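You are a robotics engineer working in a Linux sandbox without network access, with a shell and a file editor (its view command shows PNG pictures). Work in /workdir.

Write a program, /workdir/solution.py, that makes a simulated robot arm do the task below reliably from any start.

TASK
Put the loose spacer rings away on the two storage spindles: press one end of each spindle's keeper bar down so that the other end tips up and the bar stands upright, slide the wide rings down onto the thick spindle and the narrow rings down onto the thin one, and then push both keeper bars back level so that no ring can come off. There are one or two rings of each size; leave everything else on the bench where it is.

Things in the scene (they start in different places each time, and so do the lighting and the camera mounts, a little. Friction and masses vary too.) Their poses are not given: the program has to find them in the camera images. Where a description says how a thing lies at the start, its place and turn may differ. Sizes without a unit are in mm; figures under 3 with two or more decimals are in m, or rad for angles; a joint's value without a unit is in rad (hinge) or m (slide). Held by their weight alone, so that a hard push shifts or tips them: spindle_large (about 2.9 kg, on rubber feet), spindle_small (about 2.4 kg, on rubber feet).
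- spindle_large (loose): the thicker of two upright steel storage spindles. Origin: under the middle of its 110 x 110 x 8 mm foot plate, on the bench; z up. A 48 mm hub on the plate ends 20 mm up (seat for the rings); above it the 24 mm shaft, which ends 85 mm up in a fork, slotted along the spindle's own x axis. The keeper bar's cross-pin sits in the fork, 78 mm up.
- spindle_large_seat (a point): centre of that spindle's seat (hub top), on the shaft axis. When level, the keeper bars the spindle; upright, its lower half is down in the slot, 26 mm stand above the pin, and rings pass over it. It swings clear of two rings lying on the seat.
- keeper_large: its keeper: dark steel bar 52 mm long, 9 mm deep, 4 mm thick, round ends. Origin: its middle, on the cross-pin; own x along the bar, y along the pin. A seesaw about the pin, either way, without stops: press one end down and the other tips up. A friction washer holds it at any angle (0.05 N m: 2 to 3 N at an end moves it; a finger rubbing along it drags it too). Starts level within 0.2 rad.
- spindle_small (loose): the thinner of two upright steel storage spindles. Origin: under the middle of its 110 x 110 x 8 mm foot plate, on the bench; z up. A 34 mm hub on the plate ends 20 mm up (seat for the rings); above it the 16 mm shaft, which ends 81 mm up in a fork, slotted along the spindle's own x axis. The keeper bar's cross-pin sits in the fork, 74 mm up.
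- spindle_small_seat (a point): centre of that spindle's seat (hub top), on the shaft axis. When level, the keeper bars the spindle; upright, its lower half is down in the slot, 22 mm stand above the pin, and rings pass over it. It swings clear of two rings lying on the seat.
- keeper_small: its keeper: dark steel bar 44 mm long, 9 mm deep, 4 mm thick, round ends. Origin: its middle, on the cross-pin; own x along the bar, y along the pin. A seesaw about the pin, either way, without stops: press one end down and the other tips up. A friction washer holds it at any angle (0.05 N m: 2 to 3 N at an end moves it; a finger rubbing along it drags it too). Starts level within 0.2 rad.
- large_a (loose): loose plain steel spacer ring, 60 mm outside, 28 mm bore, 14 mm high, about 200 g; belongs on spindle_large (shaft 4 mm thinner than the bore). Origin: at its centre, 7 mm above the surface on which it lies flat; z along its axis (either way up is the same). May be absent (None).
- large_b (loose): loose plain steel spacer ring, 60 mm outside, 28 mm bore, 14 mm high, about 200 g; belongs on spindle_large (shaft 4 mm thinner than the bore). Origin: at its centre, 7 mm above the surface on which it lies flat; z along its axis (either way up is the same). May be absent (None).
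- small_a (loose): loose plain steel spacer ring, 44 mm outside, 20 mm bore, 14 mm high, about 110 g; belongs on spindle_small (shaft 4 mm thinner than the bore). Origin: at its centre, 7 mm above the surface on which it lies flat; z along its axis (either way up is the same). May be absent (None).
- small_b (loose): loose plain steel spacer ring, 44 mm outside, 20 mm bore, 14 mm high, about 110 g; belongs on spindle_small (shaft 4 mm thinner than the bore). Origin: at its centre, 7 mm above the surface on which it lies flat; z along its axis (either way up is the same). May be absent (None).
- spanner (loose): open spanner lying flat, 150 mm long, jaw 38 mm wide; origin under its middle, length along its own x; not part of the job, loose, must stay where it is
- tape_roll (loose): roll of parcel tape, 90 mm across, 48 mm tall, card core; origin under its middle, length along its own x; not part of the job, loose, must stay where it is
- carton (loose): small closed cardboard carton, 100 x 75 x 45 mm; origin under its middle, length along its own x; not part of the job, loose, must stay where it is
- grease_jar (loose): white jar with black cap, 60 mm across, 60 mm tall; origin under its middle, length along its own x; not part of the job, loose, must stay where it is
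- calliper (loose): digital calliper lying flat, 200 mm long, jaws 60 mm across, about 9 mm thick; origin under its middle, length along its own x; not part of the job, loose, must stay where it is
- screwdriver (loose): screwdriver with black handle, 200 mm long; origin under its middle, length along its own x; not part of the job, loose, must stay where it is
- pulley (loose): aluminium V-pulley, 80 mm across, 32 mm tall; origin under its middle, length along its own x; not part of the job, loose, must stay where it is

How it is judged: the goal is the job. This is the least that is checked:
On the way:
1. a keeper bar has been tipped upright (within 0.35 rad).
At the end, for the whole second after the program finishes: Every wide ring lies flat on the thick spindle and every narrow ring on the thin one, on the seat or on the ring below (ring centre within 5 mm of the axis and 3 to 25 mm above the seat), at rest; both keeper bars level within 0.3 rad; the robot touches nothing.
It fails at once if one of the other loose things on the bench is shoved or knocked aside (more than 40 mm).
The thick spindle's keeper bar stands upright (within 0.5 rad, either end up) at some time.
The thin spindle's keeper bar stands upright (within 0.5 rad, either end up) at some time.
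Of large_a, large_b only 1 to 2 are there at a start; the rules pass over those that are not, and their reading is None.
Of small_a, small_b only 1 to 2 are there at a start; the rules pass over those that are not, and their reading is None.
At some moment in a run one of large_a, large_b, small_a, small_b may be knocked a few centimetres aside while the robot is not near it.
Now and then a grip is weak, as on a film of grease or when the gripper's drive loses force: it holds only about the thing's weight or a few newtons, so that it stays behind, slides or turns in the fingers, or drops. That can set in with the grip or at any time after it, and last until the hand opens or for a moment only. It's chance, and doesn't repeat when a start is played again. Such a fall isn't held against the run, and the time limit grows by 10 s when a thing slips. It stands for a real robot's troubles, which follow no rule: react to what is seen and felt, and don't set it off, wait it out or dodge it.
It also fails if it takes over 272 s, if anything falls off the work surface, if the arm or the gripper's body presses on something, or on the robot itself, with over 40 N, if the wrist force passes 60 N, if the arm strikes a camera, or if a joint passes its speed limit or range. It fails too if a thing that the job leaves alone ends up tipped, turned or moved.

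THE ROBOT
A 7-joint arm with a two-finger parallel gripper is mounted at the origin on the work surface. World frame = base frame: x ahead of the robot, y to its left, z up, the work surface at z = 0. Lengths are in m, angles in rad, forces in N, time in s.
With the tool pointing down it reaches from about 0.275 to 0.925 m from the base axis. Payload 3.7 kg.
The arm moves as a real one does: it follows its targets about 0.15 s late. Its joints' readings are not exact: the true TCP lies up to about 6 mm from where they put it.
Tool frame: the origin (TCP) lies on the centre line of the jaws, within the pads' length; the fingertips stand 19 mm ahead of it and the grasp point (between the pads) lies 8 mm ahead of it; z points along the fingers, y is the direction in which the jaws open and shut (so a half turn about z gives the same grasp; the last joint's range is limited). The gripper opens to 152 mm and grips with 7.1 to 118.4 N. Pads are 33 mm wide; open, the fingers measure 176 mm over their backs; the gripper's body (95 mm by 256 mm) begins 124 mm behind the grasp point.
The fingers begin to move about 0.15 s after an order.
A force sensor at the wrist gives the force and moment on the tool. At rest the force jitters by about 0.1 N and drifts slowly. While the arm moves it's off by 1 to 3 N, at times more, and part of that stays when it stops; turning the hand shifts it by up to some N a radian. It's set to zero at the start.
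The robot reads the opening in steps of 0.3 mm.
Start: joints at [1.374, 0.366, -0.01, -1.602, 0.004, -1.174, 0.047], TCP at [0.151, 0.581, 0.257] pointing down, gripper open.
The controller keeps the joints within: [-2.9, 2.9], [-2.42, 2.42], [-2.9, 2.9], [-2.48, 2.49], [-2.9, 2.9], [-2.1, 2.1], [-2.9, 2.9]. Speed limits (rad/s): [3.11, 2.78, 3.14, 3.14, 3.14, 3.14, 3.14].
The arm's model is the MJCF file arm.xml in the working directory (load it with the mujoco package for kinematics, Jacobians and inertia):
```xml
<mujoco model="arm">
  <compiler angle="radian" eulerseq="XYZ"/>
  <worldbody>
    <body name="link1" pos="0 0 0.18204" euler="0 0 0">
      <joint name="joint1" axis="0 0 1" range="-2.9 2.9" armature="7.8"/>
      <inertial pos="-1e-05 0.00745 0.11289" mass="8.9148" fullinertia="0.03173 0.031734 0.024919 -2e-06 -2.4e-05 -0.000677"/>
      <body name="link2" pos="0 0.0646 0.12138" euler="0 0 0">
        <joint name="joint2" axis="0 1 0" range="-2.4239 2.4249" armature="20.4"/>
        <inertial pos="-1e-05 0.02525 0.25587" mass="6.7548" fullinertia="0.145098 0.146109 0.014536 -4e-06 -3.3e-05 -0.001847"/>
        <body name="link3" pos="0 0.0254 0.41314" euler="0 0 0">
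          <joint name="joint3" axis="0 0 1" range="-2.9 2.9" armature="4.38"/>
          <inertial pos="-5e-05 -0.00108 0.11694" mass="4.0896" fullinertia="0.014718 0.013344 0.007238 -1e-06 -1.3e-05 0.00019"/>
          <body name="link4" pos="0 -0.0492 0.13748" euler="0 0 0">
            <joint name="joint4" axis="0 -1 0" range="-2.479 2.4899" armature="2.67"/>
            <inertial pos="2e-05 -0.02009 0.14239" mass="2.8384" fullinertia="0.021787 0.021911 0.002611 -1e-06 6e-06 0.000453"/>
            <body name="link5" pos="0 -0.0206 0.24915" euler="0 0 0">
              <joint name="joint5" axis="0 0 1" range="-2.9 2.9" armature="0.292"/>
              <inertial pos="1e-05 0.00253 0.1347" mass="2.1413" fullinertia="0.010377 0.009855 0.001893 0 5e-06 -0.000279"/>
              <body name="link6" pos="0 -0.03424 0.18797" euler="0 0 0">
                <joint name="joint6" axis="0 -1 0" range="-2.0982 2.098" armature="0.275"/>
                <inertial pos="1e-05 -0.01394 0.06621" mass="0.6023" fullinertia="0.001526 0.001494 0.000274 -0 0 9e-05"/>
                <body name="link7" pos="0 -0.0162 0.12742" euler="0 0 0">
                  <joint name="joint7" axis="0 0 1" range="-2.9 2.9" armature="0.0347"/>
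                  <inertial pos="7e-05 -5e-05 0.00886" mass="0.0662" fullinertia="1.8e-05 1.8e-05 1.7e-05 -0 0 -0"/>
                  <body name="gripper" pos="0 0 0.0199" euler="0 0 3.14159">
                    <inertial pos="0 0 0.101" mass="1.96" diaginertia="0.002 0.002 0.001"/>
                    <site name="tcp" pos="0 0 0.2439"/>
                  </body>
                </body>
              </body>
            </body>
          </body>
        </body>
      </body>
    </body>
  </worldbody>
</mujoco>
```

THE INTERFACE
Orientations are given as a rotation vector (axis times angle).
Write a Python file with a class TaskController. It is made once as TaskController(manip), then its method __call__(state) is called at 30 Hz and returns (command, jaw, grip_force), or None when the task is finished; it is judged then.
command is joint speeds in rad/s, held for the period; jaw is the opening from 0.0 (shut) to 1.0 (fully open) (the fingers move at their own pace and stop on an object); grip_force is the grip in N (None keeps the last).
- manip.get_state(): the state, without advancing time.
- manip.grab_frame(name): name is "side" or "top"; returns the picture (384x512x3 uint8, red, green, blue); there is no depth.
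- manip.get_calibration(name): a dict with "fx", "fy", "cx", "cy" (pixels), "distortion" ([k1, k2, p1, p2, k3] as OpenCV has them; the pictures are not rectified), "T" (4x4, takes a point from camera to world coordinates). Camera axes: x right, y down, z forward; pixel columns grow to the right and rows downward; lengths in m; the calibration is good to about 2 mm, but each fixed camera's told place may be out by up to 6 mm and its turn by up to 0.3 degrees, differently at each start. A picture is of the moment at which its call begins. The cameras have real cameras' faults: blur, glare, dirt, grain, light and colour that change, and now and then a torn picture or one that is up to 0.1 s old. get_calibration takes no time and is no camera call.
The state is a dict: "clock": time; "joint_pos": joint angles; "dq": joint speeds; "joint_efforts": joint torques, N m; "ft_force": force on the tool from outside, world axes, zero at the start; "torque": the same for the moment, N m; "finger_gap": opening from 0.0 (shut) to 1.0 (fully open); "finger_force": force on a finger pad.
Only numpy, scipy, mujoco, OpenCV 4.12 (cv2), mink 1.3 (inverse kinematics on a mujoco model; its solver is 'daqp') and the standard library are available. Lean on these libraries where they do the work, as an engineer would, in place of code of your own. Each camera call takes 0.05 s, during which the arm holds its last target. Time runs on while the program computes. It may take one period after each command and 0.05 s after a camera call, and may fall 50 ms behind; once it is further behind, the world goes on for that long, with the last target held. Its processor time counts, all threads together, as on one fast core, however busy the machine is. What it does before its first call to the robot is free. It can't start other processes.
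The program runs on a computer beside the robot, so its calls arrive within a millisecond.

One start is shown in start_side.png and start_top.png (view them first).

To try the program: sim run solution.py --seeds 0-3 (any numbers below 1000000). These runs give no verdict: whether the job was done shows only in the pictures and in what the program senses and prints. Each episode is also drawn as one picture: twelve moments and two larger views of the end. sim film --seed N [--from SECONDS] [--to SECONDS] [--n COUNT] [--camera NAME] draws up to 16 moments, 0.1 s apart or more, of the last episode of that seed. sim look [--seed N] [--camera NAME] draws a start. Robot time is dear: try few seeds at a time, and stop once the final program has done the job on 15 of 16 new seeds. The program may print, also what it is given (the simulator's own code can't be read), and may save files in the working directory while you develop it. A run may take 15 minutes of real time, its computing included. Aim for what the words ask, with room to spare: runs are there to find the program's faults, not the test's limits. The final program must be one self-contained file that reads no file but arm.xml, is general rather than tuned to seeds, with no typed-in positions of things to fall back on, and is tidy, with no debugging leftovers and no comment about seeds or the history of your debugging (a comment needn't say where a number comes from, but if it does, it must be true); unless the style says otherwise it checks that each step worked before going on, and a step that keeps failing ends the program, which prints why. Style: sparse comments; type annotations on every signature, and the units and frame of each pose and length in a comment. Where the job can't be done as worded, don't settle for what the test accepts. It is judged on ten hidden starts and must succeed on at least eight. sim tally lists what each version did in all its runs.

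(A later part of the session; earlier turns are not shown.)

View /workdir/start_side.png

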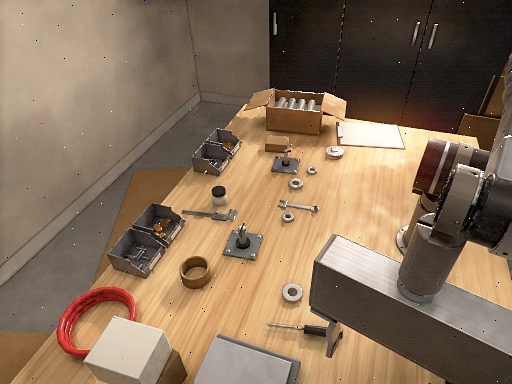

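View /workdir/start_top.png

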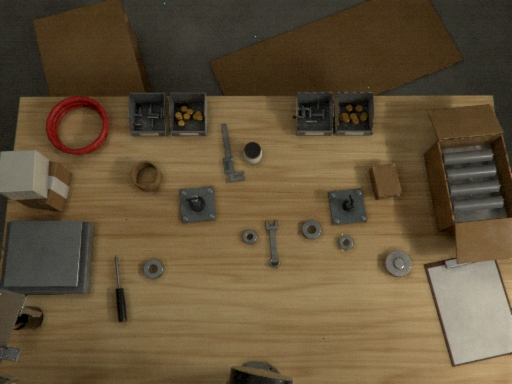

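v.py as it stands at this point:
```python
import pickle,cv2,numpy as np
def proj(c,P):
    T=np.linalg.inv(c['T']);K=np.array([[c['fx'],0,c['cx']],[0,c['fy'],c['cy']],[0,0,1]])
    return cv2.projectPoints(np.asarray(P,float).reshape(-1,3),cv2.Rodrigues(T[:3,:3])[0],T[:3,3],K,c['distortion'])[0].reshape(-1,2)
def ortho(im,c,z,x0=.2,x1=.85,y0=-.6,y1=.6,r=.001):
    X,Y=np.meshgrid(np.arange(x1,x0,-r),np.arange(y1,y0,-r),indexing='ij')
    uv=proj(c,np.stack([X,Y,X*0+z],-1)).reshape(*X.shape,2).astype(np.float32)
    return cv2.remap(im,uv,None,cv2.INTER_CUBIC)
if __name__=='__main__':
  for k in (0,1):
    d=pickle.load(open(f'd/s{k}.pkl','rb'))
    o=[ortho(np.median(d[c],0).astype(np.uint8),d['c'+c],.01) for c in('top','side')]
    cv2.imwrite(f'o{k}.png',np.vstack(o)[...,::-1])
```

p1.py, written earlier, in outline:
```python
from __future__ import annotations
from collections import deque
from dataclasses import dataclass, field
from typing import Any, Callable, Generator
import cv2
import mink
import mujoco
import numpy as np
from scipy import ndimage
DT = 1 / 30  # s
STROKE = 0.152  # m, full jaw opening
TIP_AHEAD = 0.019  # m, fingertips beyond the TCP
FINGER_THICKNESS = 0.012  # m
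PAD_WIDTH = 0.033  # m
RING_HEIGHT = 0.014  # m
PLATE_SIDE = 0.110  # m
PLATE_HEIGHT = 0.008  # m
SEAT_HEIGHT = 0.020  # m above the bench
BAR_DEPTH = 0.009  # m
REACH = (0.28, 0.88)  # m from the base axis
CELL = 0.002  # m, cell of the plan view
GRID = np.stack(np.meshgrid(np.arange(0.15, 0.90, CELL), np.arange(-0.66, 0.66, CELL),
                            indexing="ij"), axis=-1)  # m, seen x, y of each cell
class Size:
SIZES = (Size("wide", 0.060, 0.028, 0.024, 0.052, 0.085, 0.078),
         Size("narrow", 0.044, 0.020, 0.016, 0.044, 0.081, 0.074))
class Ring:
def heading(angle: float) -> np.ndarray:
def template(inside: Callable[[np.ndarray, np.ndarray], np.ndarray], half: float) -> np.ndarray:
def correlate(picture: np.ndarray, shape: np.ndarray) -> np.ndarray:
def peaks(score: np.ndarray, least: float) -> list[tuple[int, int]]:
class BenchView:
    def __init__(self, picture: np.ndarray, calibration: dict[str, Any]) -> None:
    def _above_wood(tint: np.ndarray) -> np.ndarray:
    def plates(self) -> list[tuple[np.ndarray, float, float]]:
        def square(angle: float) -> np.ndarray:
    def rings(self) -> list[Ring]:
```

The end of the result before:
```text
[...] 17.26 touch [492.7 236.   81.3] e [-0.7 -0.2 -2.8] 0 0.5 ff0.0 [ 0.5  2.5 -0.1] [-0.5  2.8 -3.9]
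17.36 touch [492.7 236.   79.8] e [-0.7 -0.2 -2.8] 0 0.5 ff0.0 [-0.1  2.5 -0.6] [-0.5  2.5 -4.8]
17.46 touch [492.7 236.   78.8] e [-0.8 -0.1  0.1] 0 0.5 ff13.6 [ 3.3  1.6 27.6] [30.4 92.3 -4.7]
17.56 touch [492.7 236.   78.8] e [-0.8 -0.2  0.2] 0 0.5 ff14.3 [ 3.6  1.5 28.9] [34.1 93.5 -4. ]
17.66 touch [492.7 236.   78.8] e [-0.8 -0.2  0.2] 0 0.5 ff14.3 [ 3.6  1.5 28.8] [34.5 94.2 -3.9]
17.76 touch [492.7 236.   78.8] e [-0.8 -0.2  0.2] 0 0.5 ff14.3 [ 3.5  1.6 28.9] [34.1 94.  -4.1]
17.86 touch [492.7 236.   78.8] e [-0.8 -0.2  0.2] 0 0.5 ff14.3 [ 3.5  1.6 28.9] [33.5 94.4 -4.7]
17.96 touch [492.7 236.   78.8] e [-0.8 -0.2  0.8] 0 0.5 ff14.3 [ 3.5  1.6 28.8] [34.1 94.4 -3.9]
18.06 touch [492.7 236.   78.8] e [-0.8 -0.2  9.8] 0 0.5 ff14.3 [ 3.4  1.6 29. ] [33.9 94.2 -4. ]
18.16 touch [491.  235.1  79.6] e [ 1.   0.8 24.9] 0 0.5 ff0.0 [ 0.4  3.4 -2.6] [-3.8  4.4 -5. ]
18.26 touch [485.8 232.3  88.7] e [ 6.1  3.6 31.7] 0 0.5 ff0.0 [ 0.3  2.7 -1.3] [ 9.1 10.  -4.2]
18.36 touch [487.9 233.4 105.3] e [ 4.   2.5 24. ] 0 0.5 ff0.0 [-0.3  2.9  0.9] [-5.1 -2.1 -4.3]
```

View /workdir/pics/film_13_1.png

```bash
cd /workdir; python -c "
import cv2,numpy as np,glob,pickle
from v import *
a=np.hstack([cv2.resize(cv2.imread(f'g{g}.png')[230:384,290:460],None,fx=3.5,fy=3.5,interpolation=cv2.INTER_CUBIC) for g in (152,60,0)])
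from p1 import BenchView
o=[]
for f in sorted(glob.glob('d/s*.pkl')):
    d=pickle.load(open(f,'rb'));v=BenchView(np.median(d['top'],0),d['ctop'])
    p=max(v.plates(),key=lambda p:p[0][1])[0];u,w=proj(d['cside'],[*p,.05])[0]
    o.append(cv2.resize(cv2.getRectSubPix(np.mean(d['side'],0).astype(np.uint8),(48,48),(u,w)),(297,297),interpolation=cv2.INTER_CUBIC)[...,::-1])
cv2.imwrite('o.png',np.vstack([a[:,:1782],np.hstack(o[:6]),np.hstack(o[6:])]))
"; sim film --seed 1 --from 5.5 --to 18 --n 4 --camera xx
```

View /workdir/o.png

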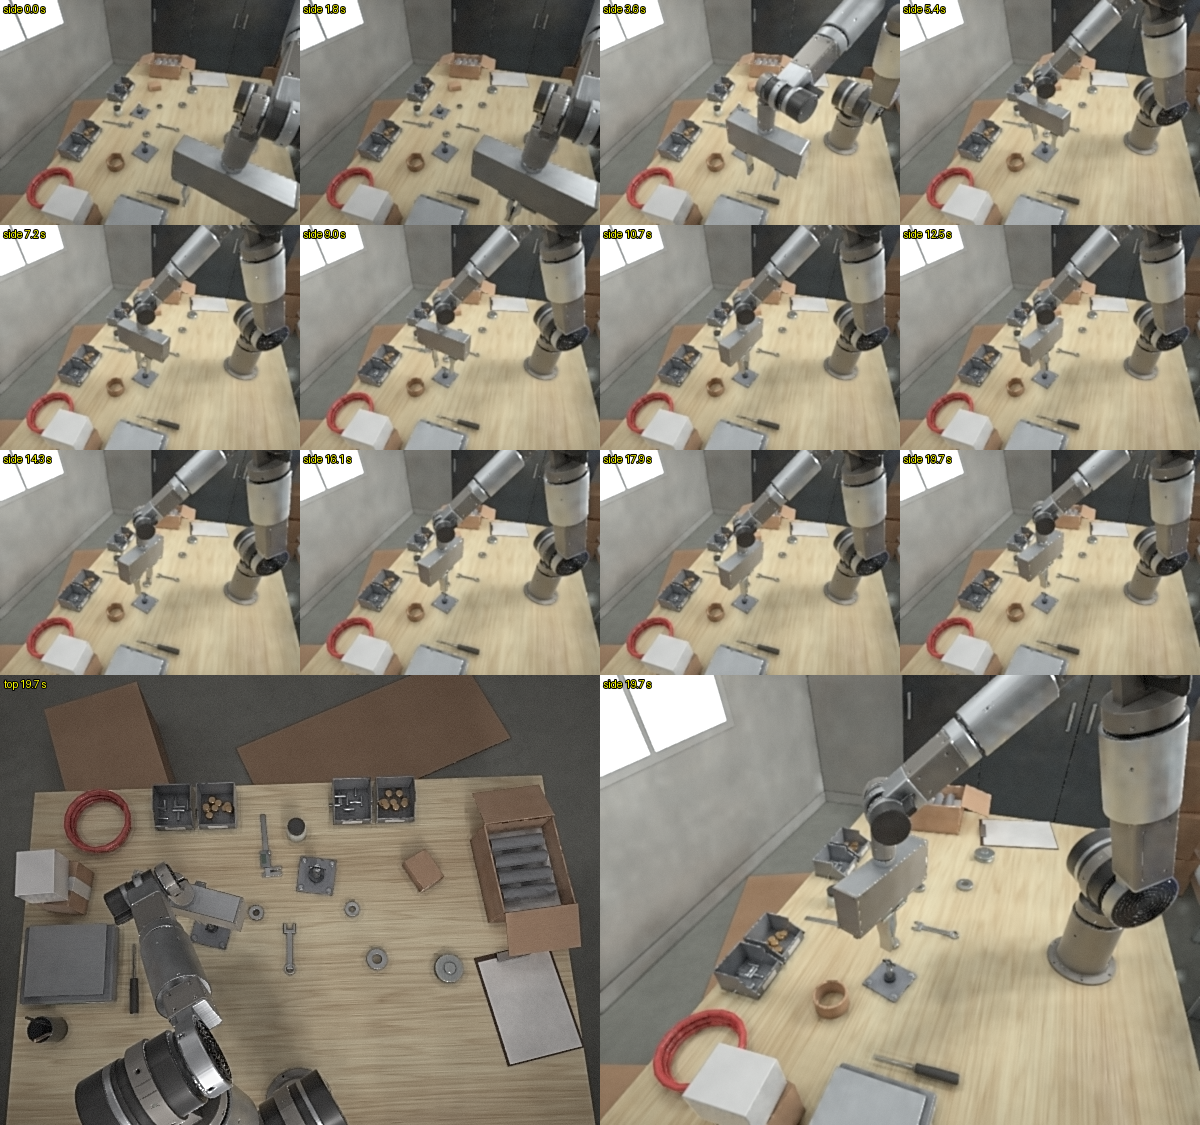

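```text
refused: cameras: side, top
```

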